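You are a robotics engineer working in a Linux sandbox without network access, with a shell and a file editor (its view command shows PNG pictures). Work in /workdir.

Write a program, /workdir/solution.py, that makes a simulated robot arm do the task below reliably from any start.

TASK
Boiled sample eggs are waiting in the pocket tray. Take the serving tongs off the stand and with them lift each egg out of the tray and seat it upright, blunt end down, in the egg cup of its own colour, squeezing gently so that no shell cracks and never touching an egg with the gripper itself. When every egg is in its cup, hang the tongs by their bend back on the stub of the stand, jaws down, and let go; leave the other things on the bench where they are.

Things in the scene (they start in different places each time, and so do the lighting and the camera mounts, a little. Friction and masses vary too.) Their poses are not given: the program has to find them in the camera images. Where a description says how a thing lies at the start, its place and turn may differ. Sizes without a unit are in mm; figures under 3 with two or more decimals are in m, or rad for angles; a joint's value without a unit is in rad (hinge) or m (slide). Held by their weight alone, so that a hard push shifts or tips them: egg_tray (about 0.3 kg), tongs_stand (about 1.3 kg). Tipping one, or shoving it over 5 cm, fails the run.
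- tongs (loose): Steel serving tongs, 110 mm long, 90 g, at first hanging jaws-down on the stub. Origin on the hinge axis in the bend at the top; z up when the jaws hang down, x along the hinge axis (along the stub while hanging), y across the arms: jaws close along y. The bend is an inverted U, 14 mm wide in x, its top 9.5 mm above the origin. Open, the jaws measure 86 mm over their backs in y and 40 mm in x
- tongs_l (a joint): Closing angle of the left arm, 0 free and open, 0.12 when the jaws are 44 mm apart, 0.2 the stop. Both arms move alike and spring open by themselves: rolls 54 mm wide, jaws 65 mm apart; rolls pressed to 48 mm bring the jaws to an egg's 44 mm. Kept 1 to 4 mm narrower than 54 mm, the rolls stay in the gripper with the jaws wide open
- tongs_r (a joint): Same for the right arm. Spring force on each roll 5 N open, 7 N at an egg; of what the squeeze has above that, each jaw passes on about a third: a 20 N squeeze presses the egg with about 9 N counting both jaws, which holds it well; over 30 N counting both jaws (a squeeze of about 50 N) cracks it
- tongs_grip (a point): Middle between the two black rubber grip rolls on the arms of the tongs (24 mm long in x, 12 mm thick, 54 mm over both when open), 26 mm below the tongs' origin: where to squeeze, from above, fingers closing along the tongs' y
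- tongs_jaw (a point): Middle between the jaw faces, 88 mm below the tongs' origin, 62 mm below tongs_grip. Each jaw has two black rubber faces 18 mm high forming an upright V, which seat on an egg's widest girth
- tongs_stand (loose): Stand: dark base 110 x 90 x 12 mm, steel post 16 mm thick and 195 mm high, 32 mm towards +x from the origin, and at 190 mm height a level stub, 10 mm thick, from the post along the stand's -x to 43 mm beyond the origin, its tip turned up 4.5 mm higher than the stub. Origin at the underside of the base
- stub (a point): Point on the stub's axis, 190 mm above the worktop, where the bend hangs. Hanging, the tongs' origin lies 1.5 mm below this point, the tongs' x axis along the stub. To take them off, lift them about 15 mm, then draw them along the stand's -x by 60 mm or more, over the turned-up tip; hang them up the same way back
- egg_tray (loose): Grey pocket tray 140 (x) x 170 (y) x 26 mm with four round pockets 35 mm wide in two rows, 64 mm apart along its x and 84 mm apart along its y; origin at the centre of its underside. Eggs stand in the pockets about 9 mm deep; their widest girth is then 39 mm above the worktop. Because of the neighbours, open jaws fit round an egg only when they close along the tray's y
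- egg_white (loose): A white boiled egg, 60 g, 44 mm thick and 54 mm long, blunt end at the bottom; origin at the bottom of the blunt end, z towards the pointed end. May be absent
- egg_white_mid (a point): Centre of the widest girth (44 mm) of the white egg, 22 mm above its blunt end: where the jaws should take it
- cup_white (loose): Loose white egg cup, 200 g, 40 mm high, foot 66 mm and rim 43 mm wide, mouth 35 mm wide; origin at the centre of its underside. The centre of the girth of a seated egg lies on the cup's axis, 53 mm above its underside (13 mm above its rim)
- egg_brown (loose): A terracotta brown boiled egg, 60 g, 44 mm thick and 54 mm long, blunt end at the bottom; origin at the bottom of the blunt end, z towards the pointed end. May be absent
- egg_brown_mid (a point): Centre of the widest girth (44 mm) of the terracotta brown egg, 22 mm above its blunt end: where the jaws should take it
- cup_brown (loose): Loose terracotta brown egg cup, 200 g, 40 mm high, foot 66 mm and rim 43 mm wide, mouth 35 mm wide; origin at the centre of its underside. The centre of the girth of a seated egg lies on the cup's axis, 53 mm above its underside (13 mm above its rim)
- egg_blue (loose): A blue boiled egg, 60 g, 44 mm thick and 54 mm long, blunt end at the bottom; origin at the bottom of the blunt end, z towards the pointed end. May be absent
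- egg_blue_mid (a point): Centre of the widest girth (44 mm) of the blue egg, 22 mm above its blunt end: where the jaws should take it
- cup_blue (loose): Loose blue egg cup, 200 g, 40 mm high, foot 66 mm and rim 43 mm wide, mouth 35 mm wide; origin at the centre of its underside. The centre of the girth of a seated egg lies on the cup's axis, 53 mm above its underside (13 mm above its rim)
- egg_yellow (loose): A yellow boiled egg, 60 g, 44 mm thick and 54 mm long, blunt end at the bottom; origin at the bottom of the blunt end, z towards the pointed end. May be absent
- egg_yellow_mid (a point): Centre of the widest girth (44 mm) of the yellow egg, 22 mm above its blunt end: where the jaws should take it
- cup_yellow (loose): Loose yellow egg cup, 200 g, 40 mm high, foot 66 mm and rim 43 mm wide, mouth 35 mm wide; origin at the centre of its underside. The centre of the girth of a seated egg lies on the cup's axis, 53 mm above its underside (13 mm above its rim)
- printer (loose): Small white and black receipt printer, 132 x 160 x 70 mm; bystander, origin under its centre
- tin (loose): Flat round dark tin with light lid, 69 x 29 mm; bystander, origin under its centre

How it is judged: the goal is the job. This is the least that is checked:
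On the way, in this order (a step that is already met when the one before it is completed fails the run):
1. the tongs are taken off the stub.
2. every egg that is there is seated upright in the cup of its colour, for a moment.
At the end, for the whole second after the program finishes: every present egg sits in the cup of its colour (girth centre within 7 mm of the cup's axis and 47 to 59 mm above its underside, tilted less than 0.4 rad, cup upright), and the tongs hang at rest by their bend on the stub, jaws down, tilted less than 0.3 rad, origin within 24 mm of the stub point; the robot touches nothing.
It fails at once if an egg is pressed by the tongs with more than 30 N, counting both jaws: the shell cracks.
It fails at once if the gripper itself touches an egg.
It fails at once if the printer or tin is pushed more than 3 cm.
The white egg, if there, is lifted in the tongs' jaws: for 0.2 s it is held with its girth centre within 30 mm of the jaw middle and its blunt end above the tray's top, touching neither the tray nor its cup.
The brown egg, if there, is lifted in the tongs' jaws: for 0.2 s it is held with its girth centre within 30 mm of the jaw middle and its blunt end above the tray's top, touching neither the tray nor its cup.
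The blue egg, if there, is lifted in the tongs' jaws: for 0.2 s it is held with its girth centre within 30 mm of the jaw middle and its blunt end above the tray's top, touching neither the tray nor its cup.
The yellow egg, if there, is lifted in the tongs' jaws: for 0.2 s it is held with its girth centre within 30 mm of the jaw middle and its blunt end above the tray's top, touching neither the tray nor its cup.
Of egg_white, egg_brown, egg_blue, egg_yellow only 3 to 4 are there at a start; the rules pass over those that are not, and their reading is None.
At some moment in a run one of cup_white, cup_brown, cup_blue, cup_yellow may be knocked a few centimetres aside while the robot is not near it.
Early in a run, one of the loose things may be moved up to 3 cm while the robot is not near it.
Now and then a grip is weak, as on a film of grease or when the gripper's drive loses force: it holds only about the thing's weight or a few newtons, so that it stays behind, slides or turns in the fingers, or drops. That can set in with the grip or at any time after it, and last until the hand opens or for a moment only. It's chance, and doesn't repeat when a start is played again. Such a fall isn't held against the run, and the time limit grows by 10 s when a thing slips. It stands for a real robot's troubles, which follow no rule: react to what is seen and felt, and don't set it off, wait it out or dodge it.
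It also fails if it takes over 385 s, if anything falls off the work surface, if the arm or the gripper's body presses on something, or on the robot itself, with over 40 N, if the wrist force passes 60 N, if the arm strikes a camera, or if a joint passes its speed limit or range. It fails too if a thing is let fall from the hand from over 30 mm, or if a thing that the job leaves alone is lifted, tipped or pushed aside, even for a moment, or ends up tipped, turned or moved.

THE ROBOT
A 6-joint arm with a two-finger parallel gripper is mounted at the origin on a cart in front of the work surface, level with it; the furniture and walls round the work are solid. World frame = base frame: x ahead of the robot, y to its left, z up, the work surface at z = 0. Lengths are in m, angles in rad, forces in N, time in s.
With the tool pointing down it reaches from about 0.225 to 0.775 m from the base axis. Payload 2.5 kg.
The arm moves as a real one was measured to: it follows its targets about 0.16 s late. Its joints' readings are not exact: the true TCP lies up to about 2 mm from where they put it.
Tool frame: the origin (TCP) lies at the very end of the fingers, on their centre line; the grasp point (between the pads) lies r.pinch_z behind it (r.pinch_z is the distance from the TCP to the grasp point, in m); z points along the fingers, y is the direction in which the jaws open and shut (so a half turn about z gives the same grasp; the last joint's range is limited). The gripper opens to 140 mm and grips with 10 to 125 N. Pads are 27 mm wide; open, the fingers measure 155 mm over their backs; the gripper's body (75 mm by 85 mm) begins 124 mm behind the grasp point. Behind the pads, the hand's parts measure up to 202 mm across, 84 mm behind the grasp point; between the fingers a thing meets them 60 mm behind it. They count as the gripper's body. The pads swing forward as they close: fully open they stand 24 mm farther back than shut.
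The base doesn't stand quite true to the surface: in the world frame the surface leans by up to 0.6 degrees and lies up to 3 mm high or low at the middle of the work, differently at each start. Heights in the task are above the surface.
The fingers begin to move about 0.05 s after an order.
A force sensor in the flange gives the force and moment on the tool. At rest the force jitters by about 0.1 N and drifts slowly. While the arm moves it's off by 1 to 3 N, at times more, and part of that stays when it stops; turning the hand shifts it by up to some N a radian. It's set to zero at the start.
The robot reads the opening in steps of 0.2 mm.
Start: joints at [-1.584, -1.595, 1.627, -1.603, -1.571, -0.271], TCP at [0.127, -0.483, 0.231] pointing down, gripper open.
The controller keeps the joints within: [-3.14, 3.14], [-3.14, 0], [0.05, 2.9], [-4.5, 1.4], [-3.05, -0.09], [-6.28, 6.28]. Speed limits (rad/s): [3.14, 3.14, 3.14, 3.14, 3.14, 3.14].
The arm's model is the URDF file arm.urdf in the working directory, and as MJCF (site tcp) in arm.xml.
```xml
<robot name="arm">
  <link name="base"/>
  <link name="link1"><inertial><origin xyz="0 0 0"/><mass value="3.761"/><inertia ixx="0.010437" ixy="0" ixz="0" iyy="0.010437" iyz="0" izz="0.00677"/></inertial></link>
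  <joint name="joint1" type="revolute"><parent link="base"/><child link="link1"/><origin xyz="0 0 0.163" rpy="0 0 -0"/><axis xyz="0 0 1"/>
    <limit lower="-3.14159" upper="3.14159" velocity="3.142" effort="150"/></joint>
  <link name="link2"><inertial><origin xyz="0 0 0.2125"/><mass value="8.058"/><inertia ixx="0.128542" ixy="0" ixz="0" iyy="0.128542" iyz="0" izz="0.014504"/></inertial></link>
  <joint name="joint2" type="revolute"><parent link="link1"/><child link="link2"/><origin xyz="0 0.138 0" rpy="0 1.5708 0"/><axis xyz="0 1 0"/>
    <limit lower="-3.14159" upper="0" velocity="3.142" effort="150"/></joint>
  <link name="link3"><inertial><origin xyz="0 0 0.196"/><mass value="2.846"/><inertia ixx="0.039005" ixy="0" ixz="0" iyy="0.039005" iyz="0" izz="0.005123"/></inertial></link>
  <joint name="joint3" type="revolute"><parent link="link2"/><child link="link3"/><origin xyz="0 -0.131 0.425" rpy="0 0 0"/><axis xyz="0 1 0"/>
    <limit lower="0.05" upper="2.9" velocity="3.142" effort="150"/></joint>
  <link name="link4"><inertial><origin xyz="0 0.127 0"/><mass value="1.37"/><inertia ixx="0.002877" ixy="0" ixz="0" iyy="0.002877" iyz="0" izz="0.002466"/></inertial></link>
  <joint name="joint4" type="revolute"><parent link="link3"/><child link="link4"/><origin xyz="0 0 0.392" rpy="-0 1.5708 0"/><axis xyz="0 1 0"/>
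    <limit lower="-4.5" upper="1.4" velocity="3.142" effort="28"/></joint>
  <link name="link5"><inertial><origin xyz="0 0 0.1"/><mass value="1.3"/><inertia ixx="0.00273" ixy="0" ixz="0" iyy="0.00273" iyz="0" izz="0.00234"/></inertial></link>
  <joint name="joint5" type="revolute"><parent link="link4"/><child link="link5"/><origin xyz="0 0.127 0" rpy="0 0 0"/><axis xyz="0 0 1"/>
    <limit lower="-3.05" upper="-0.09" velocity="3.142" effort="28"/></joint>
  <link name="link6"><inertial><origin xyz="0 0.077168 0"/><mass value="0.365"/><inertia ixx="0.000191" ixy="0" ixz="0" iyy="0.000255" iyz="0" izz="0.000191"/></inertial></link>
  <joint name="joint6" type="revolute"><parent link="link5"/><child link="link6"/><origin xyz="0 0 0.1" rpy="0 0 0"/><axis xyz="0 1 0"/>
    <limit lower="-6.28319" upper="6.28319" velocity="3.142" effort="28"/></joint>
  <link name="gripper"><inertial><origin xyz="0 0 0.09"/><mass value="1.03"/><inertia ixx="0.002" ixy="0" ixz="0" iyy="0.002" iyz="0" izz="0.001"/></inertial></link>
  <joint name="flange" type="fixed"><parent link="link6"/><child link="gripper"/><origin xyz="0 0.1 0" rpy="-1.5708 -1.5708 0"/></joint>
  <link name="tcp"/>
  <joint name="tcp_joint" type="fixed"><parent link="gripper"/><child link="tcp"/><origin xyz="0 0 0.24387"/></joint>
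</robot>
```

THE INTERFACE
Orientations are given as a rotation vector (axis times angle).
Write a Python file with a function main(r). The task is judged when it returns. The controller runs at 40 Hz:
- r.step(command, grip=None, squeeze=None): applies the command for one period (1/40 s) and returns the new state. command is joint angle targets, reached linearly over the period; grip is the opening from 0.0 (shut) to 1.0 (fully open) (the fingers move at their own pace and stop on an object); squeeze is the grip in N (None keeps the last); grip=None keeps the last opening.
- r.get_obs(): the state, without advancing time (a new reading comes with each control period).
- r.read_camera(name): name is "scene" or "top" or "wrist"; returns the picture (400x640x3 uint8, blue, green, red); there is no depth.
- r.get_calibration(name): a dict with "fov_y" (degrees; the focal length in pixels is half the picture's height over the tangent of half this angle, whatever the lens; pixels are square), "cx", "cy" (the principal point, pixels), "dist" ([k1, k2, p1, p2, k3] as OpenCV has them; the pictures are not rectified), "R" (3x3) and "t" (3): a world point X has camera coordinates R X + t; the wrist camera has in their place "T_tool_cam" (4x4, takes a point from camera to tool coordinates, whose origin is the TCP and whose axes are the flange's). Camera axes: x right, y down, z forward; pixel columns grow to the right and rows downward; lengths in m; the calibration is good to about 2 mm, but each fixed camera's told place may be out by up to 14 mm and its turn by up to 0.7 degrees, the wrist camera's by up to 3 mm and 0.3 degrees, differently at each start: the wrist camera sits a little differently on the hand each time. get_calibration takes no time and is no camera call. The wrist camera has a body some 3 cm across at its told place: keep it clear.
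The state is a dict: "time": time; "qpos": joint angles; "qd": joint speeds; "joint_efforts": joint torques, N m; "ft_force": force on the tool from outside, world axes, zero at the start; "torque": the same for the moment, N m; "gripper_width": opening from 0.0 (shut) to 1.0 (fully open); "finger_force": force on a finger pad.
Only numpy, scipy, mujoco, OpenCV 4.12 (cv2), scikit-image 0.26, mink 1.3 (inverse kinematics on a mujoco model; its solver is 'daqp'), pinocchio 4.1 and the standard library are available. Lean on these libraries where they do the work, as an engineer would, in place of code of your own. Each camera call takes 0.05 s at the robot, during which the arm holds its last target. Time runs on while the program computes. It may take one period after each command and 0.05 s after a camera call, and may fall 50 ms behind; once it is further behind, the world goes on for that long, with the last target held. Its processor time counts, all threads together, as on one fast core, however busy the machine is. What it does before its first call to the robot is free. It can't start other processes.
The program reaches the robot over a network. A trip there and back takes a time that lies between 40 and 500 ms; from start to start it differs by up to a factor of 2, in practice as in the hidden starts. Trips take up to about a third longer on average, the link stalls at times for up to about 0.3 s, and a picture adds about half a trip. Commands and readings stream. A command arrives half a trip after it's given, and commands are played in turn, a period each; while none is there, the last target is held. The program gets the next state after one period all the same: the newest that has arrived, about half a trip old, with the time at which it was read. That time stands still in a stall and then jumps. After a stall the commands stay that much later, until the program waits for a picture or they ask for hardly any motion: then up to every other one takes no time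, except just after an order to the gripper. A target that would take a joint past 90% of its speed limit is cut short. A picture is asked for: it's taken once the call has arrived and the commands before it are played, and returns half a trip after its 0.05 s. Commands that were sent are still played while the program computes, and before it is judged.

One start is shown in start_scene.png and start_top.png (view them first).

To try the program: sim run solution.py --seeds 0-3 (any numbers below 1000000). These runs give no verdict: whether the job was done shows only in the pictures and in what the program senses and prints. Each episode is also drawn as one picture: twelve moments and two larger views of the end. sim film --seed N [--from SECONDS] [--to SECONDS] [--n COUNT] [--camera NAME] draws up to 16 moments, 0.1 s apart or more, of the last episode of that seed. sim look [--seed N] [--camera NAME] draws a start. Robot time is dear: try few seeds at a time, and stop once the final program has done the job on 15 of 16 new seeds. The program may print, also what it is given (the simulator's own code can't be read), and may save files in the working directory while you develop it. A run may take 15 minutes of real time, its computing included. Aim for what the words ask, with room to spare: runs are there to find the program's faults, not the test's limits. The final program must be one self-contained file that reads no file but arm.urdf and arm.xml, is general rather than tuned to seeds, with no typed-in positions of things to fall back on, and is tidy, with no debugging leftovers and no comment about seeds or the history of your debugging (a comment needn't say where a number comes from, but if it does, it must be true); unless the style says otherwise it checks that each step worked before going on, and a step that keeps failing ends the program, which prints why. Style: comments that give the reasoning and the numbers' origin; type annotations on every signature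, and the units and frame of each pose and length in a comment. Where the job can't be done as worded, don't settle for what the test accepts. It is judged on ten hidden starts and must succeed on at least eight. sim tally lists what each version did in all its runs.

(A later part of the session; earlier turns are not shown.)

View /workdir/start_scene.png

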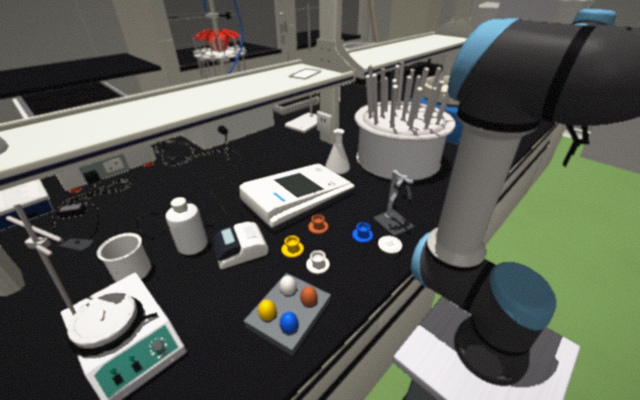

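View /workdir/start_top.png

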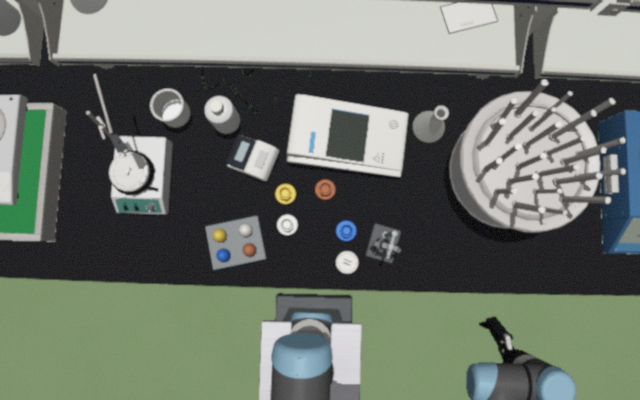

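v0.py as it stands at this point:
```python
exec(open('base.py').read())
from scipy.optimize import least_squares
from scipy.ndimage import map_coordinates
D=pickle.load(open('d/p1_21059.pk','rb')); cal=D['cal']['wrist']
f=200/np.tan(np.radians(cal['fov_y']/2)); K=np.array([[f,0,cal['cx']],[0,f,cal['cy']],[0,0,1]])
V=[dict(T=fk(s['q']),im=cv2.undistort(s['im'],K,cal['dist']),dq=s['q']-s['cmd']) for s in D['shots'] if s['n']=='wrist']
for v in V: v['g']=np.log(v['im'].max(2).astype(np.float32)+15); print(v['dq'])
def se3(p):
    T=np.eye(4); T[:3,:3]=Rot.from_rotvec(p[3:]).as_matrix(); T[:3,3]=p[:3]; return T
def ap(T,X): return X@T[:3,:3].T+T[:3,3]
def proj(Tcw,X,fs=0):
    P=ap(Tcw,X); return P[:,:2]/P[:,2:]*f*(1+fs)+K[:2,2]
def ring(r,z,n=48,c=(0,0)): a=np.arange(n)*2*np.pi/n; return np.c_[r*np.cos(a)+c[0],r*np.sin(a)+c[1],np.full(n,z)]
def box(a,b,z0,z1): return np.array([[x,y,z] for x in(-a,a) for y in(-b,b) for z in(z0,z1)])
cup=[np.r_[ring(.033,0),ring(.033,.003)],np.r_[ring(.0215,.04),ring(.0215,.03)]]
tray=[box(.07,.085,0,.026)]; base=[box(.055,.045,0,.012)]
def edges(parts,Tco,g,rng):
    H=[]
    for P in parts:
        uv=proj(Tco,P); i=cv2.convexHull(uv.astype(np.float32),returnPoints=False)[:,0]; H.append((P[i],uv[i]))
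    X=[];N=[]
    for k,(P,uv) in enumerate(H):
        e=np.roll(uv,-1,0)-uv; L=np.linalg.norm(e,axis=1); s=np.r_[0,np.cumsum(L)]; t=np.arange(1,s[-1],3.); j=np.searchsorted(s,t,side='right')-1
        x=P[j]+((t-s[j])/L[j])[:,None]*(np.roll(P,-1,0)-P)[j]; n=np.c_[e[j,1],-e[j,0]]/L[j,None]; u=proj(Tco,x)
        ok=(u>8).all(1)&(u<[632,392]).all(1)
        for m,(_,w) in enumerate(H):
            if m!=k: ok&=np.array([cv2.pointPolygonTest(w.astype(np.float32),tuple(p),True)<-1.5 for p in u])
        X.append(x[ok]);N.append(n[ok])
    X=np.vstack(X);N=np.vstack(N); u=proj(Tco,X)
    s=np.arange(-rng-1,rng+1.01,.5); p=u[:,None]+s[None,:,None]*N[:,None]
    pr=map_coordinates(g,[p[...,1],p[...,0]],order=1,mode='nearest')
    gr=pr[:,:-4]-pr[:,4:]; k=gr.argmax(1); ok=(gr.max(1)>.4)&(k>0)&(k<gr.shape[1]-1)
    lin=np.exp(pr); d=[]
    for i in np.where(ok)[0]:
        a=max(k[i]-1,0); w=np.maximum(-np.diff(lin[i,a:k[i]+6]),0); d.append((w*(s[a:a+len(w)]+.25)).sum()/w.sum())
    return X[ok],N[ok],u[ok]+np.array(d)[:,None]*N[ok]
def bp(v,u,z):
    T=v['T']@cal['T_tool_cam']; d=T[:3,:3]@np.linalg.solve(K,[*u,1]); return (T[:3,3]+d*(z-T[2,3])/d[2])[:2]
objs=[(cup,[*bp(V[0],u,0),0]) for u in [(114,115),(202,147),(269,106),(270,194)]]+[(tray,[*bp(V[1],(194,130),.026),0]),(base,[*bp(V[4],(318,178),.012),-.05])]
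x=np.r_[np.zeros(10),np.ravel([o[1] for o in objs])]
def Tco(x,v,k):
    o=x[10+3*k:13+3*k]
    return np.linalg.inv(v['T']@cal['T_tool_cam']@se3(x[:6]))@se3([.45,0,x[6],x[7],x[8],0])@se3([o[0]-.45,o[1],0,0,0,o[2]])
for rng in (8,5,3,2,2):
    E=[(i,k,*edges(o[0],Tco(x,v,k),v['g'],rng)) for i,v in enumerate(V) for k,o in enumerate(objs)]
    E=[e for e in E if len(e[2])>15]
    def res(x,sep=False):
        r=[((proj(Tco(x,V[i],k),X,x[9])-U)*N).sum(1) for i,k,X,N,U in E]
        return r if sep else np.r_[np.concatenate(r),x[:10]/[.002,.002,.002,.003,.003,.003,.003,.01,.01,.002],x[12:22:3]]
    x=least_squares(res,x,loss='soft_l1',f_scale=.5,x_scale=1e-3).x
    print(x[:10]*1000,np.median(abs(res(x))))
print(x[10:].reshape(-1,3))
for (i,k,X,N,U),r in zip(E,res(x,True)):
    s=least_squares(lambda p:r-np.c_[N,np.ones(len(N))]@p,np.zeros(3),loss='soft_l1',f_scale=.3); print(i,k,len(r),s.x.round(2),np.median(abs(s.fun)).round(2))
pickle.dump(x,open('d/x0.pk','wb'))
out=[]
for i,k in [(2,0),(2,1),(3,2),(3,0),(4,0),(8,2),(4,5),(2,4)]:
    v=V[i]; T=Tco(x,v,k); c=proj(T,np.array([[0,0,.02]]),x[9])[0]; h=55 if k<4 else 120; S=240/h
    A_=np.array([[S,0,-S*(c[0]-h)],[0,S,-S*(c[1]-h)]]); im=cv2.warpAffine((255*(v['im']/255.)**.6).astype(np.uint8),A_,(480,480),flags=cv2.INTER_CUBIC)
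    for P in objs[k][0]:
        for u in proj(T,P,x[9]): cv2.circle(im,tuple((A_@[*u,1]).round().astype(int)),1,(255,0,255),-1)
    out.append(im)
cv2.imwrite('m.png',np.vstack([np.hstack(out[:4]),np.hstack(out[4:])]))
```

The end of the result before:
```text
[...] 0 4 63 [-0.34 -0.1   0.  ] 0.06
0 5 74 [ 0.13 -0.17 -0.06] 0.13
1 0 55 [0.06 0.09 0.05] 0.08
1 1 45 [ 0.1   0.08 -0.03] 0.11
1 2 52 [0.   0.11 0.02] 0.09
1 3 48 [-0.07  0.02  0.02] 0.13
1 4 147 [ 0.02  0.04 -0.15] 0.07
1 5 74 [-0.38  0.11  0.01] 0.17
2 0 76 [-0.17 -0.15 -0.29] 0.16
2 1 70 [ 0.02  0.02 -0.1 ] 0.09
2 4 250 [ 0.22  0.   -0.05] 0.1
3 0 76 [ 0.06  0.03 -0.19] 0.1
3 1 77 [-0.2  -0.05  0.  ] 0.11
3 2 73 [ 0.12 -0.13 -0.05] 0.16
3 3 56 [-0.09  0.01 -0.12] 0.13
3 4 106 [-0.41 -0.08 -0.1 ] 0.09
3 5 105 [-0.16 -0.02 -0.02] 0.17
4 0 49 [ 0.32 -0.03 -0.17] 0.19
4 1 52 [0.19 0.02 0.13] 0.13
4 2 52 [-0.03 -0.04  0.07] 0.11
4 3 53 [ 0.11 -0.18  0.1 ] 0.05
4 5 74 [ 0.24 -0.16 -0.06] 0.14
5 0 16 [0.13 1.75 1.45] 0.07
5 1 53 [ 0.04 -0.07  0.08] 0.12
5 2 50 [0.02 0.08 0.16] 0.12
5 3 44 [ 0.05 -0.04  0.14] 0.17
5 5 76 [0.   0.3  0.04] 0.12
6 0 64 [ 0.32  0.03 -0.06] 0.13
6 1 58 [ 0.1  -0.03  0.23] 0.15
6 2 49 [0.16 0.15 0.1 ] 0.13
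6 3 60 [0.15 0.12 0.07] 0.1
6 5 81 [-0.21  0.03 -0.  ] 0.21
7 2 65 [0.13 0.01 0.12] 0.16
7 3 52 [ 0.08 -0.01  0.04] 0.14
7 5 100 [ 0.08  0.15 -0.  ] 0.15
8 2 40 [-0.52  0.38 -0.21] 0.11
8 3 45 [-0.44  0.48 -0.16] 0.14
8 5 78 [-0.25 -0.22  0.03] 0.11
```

```bash
cd /workdir; python - <<'E'
s=open('v0.py').read(); exec(s[:s.index('for rng in')])
x=pickle.load(open('d/x0.pk','rb'))
def onplane(i,u,ax,val):
    T=np.linalg.inv(Tco(x,V[i],5)); n=cv2.undistortPoints(np.array([[u]],float),K,cal['dist'])[0,0]; d=T[:3,:3]@[*n,1]; return (T[:3,3]+d*(val-T[ax,3])/d[ax])*1000
print('bend',onplane(5,(210+342/3.2,80+398/3.2),2,.198),onplane(7,(200+245/3.2,110+420/3.2),2,.198))
print('post',onplane(5,(210+158/3.2,80+388/3.2),2,.195),onplane(7,(200+425/3.2,110+428/3.2),2,.195))
print('tip',onplane(5,(210+483/3.2,80+408/3.2),2,.1945),onplane(7,(200+106/3.2,110+408/3.2),2,.1945))
E
```

```text
[ 0. -0.  0. -0.  0.  0.]
[-0. -0.  0.  0.  0.  0.]
[ 0.  0.  0. -0.  0. -0.]
[ 0. -0.  0.  0.  0. -0.]
[ 0. -0. -0. -0.  0.  0.]
[ 0. -0.  0.  0.  0.  0.]
[ 0. -0.  0.  0. -0. -0.]
[ 0.  0. -0. -0. -0.  0.]
[ 0. -0. -0.  0. -0. -0.]
bend [-12.4542  -2.2012 198.    ] [-10.9587   1.3746 198.    ]
post [ 26.7843  -0.7284 195.    ] [ 28.2445   0.9501 195.    ]
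tip [-42.8736  -1.2851 194.5   ] [-41.8909   0.8086 194.5   ]
```

```bash
cd /workdir; cat base.py > p2.py; cat >> p2.py <<'E'
def main(r):
    a=A(r)
    T=fk(a.q); T[2,3]=0.32; a.move(T)
    a.move(down([0.33,-0.3,0.32],-1.0))
    S=np.array([0.548,-0.2036,0.0038]); yaw=-0.067; ex=np.array([np.cos(yaw),np.sin(yaw),0]); ez=np.array([0,0,1.]); ey=np.cross(ez,ex)
    G=S-0.012*ex+0.1625*ez
    # oblique look from the robot's side
    a.move(down(G+[-.06,0,.15],yaw)); a.shot()
    a.move(down(G+[-.10,0,.05],yaw,0.7)); a.shot()
    a.move(down(G+[-.10,0,-.02],yaw,1.0)); a.shot()
    a.move(down(G+[-.10,0,.10],yaw,0.3))
    a.move(down(G+[0,0,.07],yaw)); a.wait(.6,grip=80/140,squeeze=20); a.shot()
    P=G-ez*(0.0188+0.002)
    a.move(down(P,yaw),v=.08); a.shot()
    print('f',a.o['ft_force'])
    for w in (60,56,55,54,53,52,51):
        a.wait(.8,grip=w/140); print(w,a.o['gripper_width']*140,a.o['finger_force'],a.o['ft_force'])
    a.shot()
    a.move(down(P+ez*.014,yaw),v=.03); a.shot(); print('f',a.o['ft_force'])
    a.move(down(P+ez*.014-ex*.07,yaw),v=.05); a.shot(); print('f',a.o['ft_force'])
    a.move(down(P+ez*.14-ex*.07,yaw))
    e=np.array([0.5184-.032,0.291-.042,0.0038+.039+.002+.062-.0208])
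    a.move(down(e+ez*.15,0.006)); a.shot()
    a.move(down(e+ez*.05,0.006)); a.shot()
    a.move(down(e,0.006),v=.05); a.shot(('wrist','scene')); print('f',a.o['ft_force'])
    for w in (50,49,48,47,46,44,40):
        a.wait(.8,grip=w/140); print(w,a.o['gripper_width']*140,a.o['finger_force'],a.o['ft_force'])
    a.shot()
    a.move(down(e+ez*.06,0.006),v=.08); a.shot(('wrist','scene')); print('f',a.o['ft_force'])
    c=np.array([0.4307,-0.0732,0.0038+.053+.002+.062-.0208])
    a.move(down(c+ez*.06-[.07,0,0],0.006)); a.shot()
    a.move(down(c+ez*.02,0.006)); a.shot()
    for dz in (.004,.002,.001,0,-.001,-.002):
        a.move(down(c+ez*dz,0.006),v=.03); a.wait(.8); print(dz,a.o['ft_force'],a.o['gripper_width']*140,a.o['finger_force'])
    a.shot()
    a.wait(1,grip=51.5/140); print(a.o['ft_force'],a.o['gripper_width']*140,a.o['finger_force']); a.shot()
    a.move(down(c+ez*.06,0.006),v=.08); a.shot()
    a.move(down(P+ez*.1-ex*.12,yaw)); a.shot()
    a.move(down(P+ez*.012-ex*.07,yaw)); a.shot()
    a.move(down(P+ez*.012,yaw),v=.04); a.shot(); print('f',a.o['ft_force'])
    a.move(down(P+ez*.001,yaw),v=.04); a.shot(); print('f',a.o['ft_force'])
    a.wait(1,grip=80/140); a.move(down(P+ez*.1,yaw),v=.1); a.shot()
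    a.save('p2')
    for i,s in enumerate(a.shots): cv2.imwrite(f'd/p2_{i}.png',s['im'])
E
python - <<'E'
exec(open('/workdir/base.py').read().replace("'arm.xml'","'/workdir/arm.xml'"))
q=np.array([-0.6, -1.595, 1.627, -1.603, -1.571, -0.5])
for p,pi in [([.436,-.2,.216],.7),([.436,-.2,.146],1.0)]:
    T=down(p,-.067,pi); q=ik(T,q); print(q,T[:3,2],(T@[.0815,.015,-.224,1])); print([C.data.xpos[i].round(2) for i in range(1,8)])
E
```

```text
[-1.2029 -2.1393  2.3333 -2.1058 -0.9468 -1.025 ] [ 0.6428 -0.0431 -0.7648] [ 0.3532 -0.2095  0.4398  1.    ]
[array([0.  , 0.  , 0.16]), array([0.13, 0.05, 0.16]), array([-0.08,  0.22,  0.52]), array([ 0.06, -0.14,  0.45]), array([ 0.18, -0.1 ,  0.45]), array([ 0.21, -0.19,  0.48]), array([ 0.28, -0.19,  0.4 ])]
[-1.4992 -2.1827  2.7185 -2.3184 -0.5856 -1.3182] [ 0.8396 -0.0563 -0.5403] [ 0.2909 -0.2053  0.3356  1.    ]
[array([0.  , 0.  , 0.16]), array([0.14, 0.01, 0.16]), array([-0.01,  0.24,  0.51]), array([ 0.01, -0.09,  0.31]), array([ 0.14, -0.08,  0.31]), array([ 0.15, -0.18,  0.33]), array([ 0.23, -0.19,  0.28])]
```

```bash
cd /workdir; sed -i 's/a.move(down(G+\[-.10,0,-.02\],yaw,1.0))/a.move(down(G+[-.07,0,.01],yaw,0.75))/' p2.py; sim run p2.py --seeds 0; cat > mont.py <<'E'
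import cv2,numpy as np,sys
def mont(ims,cols=3,g=.7,out='m.png'):
    ims=[(255*(i/255.)**g).astype(np.uint8) for i in ims]
    while len(ims)%cols: ims.append(ims[0]*0)
    cv2.imwrite(out,np.vstack([np.hstack(ims[i:i+cols]) for i in range(0,len(ims),cols)]))
E
python -c "
from mont import *
mont([cv2.imread(f'd/p2_{i}.png') for i in range(12)]); mont([cv2.imread(f'd/p2_{i}.png') for i in range(12,25)],out='m2.png')"
```

View /workdir/m.png

View /workdir/m2.png

```text
seed 0: ran (80.58 s, 0.26 s of it while the program computed)
  peaks (forces smoothed over 0.04 s; joint_speed as a share of its limit): {'wrist_N': 5.58, 'joint_speed': 0.59}
  printed:
    f [-8.3812 -3.7058  0.4414]
    60 59.91299999999999 0.0 [-8.1695 -3.715   0.1971]
    56 55.943999999999996 0.0 [-8.2839 -3.7867  0.4732]
    55 54.999 0.0 [-8.2541 -3.6901  0.2655]
    54 54.054 0.498597901314497 [-8.419  -3.9367  0.3873]
    53 53.297999999999995 5.78606553375721 [-8.1718 -3.7475  0.0015]
    52 52.164 6.342625021934509 [-8.2408 -3.9563 -0.6703]
    51 51.218999999999994 6.570136249065399 [-8.1204 -3.8155 -0.5442]
    f [-8.0629 -3.4903 -1.4745]
    f [-7.9076 -3.5754 -0.8411]
    f [-8.8529 -4.3349 -0.4967]
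    50 50.274 6.789342239499092 [-8.4864 -4.6094 -0.2078]
    49 49.329 7.001411318778992 [-8.2328 -4.6941 -0.2689]
    48 48.195 7.20876082777977 [-8.3967 -4.3819 -0.5565]
    47 47.439 10.490649193525314 [-8.2318 -4.5899 -0.3624]
    46 46.68299999999999 19.803712964057922 [-8.1746 -4.7964 -0.0279]
    44 46.68299999999999 19.831547141075134 [-8.0676 -4.8489  0.0242]
    40 46.68299999999999 19.834207892417908 [-8.3012 -4.6499  0.1194]
    f [-8.8396 -4.4953 -1.8515]
    0.004 [-8.6618 -3.9526 -0.7917] 46.49399999999999 19.916033148765564
    0.002 [-8.5011 -3.901  -0.4928] 46.49399999999999 19.917490482330322
    0.001 [-8.4431 -4.1426 -0.2103] 46.49399999999999 19.940658509731293
    0 [-7.9797 -4.913   2.2604] 46.49399999999999 20.12499511241913
    -0.001 [-8.3646 -5.4468  5.7884] 46.49399999999999 20.562433004379272
    -0.002 [-8.1364 -4.6178  5.3729] 46.49399999999999 20.559150874614716
    [-8.1713 -3.9844 -0.6501] 51.597 6.469467356801033
    f [-8.2249 -3.7173 -0.8643]
    f [-8.7697 -3.8474 -0.4512]
    saved p2 21059
seed 0 drawn, picture: /workdir/pics/film_3_0.png
1 run
```

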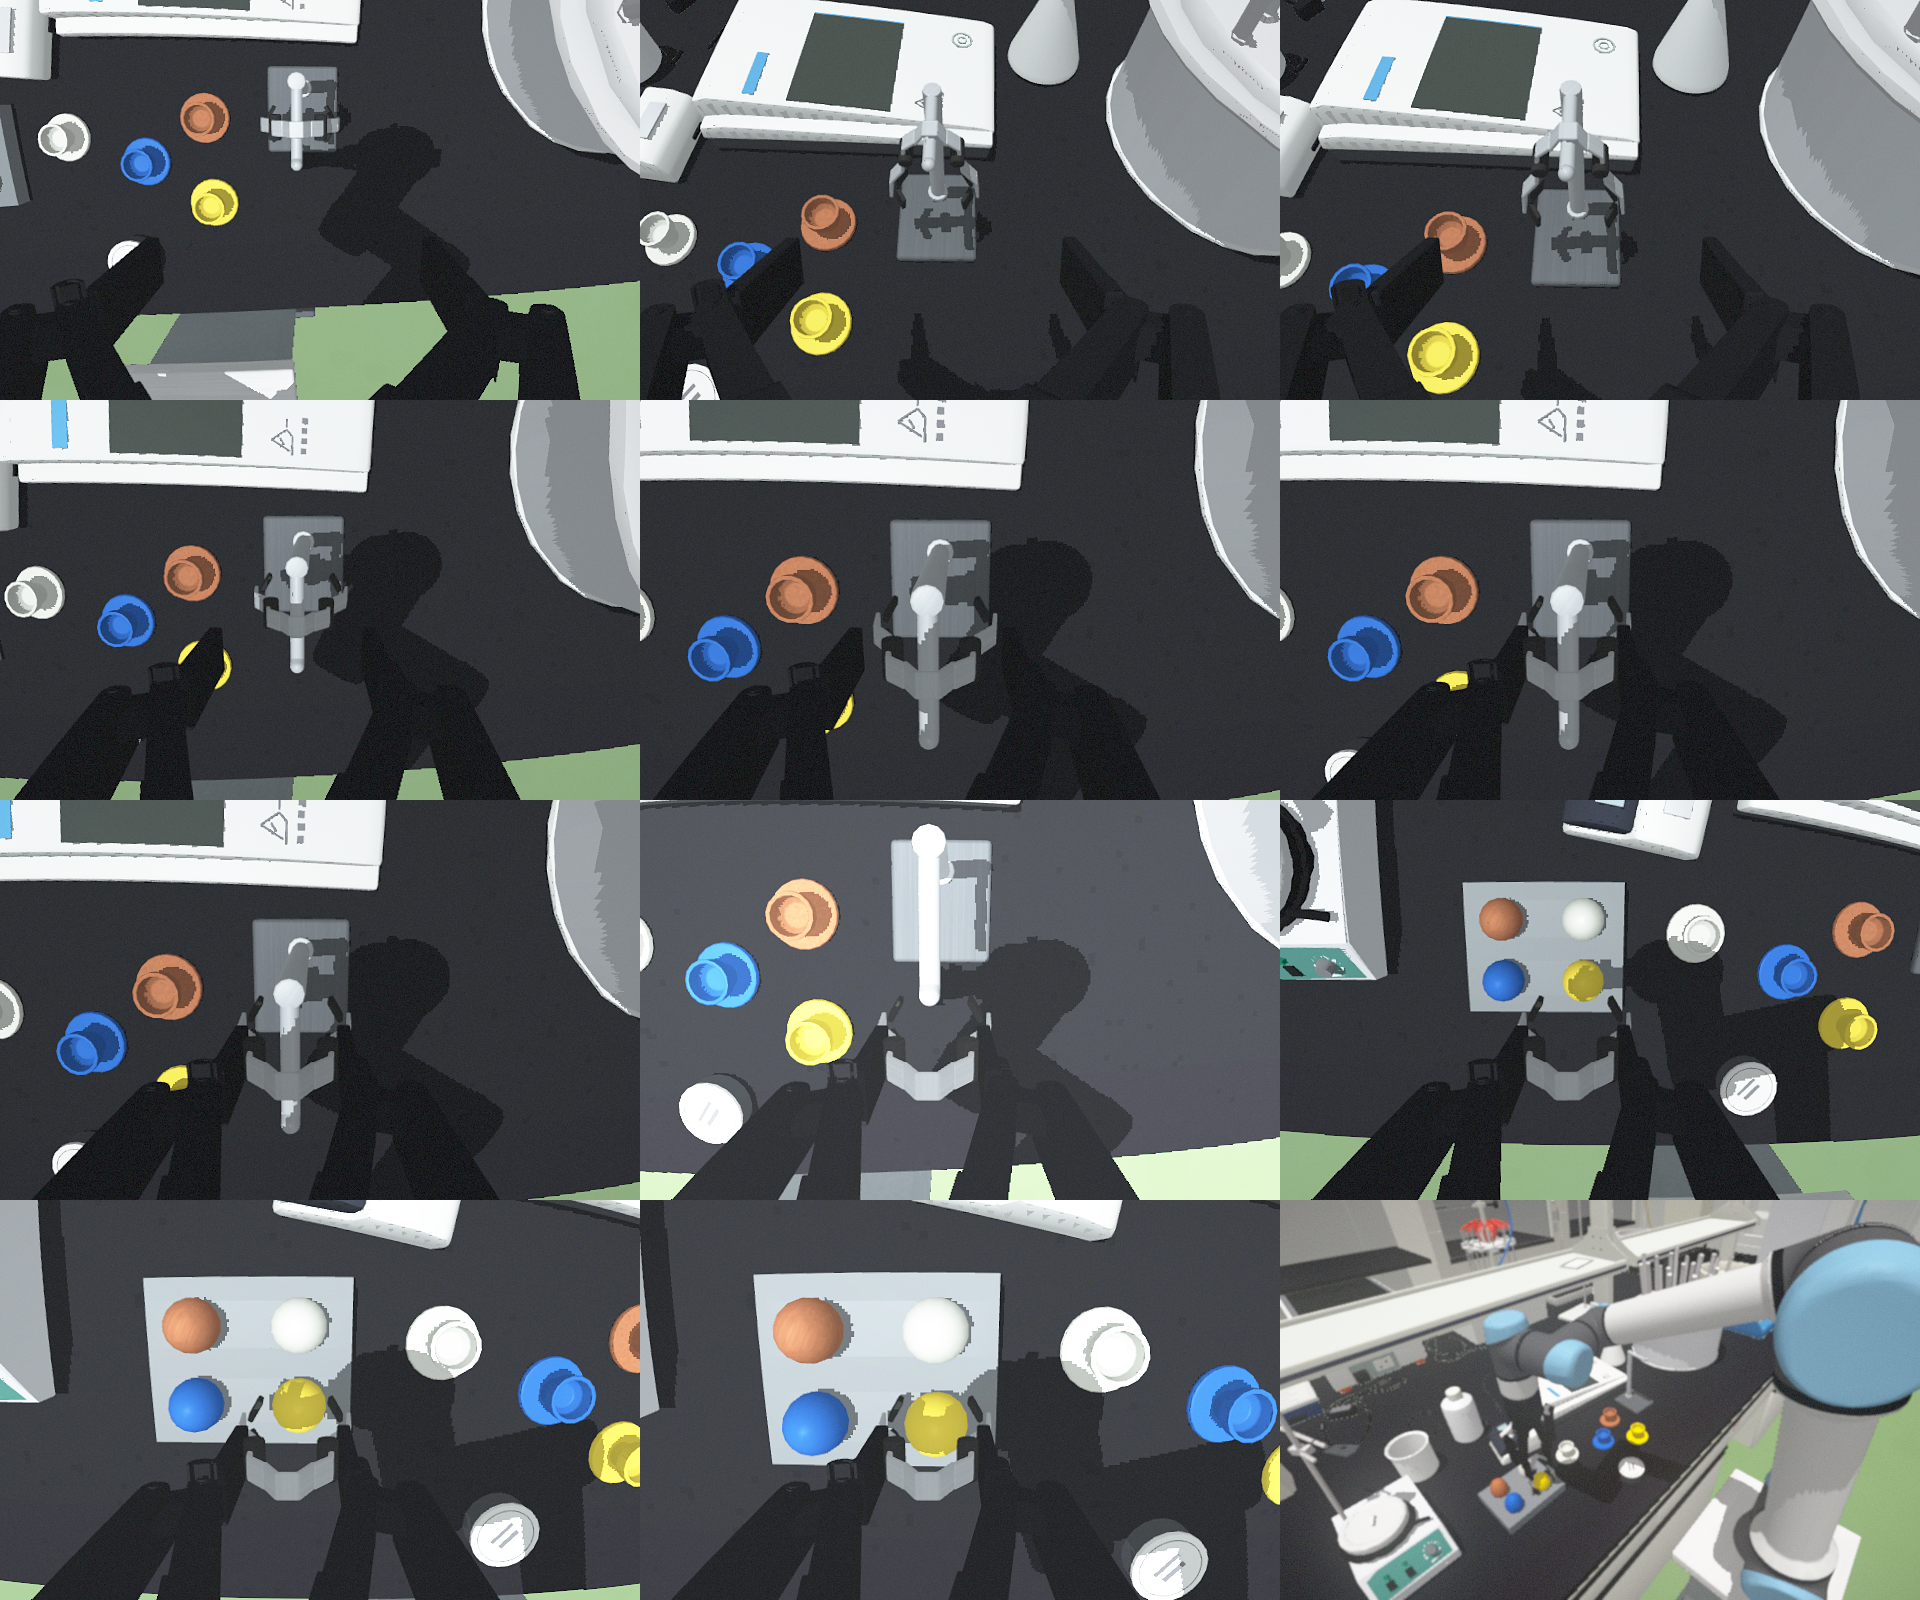

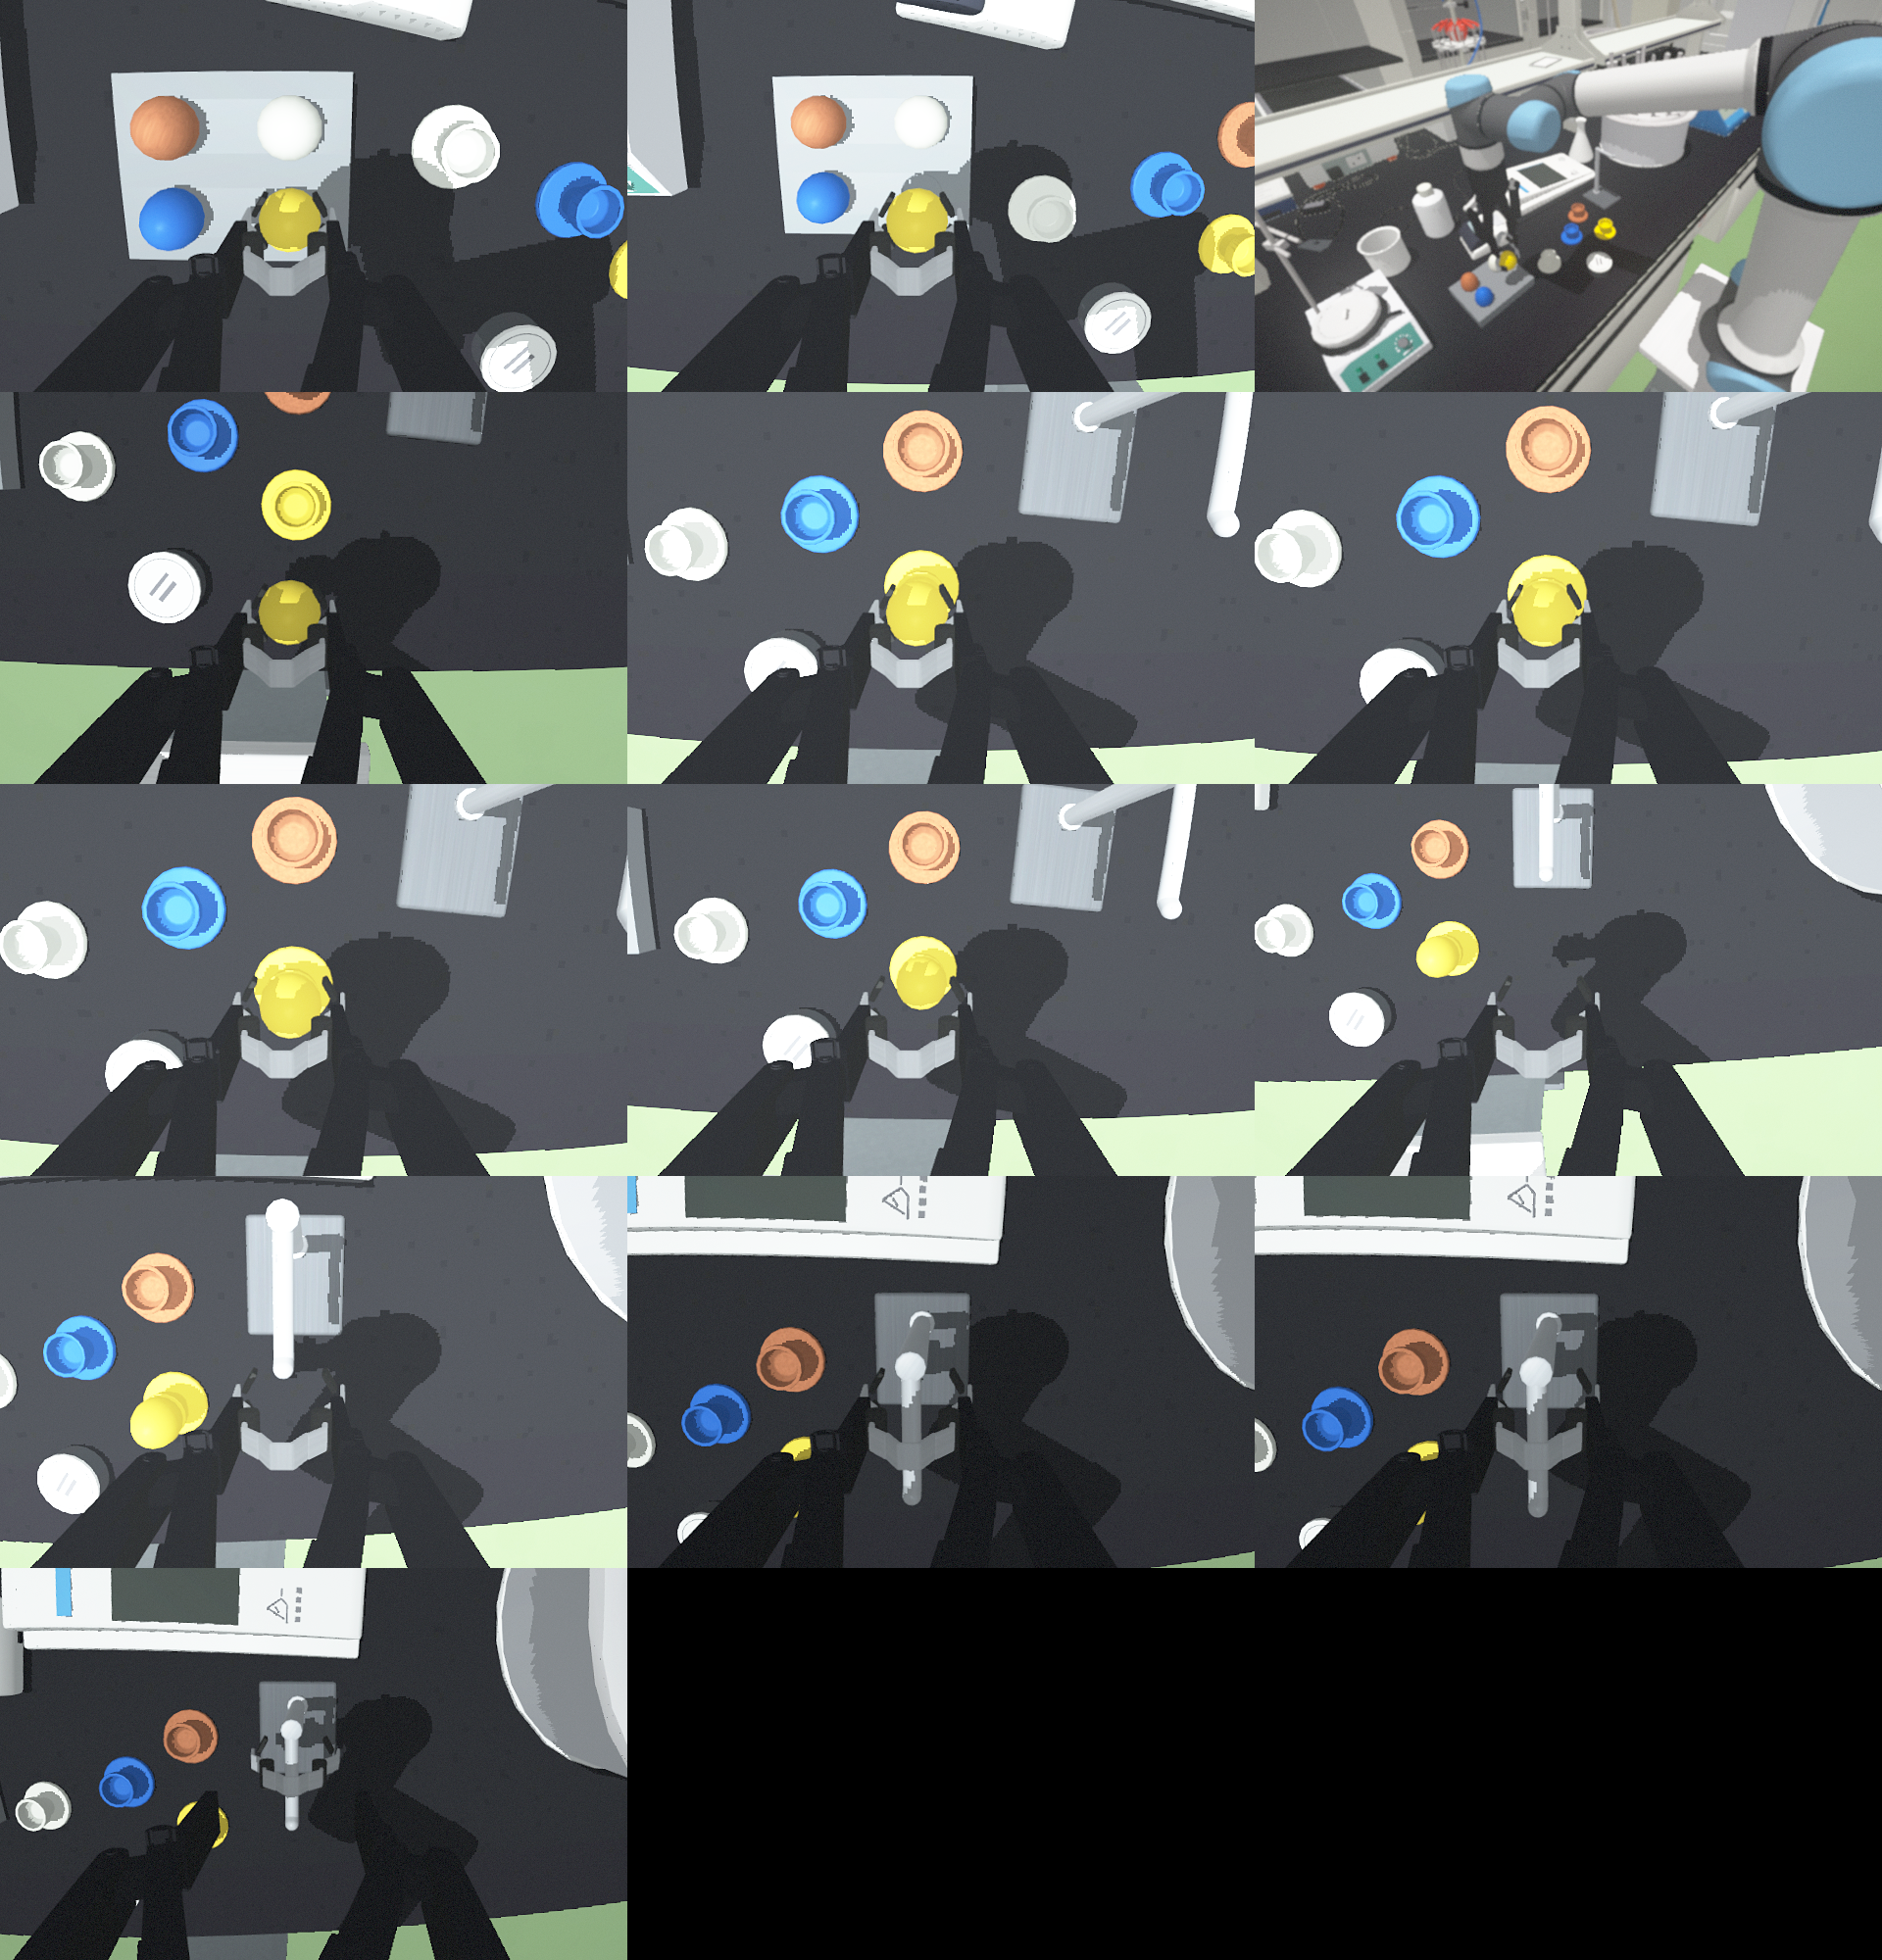

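```bash
cd /workdir; cat > v2.py <<'E'
s=open('v0.py').read(); exec(s[:s.index('for rng in')].replace("print(v['dq'])","pass"))
x=pickle.load(open('d/x0.pk','rb'))
D2=pickle.load(open('d/p2_21059.pk','rb'))
W=[dict(T=fk(s['q']),im=cv2.undistort(s['im'],K,cal['dist'])) for s in D2['shots']]
def rect(v,o,ax,ay,Tobj=None,S=6,n=(110,130)):
    a,b=np.meshgrid(np.arange(n[0]*S)/S-n[0]/2,20-np.arange(n[1]*S)/S)
    P=(np.array(o)+a[...,None]*ax+b[...,None]*ay).reshape(-1,3)/1000
    u=proj(Tco(x,v,5),P).reshape(*a.shape,2).astype(np.float32)
    im=cv2.remap((255*(v['im']/255.)**.6).astype(np.uint8),u[...,0],u[...,1],cv2.INTER_CUBIC)
    for k in range(-50,51,10):
        for m in range(20,-110,-10): cv2.circle(im,(int((k+n[0]/2)*S),(20-m)*S),2,(0,0,255) if k and m else (0,255,0),-1)
    return im
ex,ey,ez=np.eye(3)
if __name__=='__main__':
  cv2.imwrite('m.png',np.vstack([np.hstack([rect(W[2],[-19,0,188.5],ey,ez),rect(W[1],[-19,0,188.5],ey,ez),rect(W[4],[-5,0,188.5],ey,ez)]),np.hstack([rect(V[8],[0,0,188.5],ex,ez),rect(W[18+2],[0,0,190],ey,ex)*0+rect(V[7],[0,0,190],ey,ex*1.0),rect(V[0],[0,0,190],ey,ex)])]))
E
python v2.py
```

View /workdir/m.png

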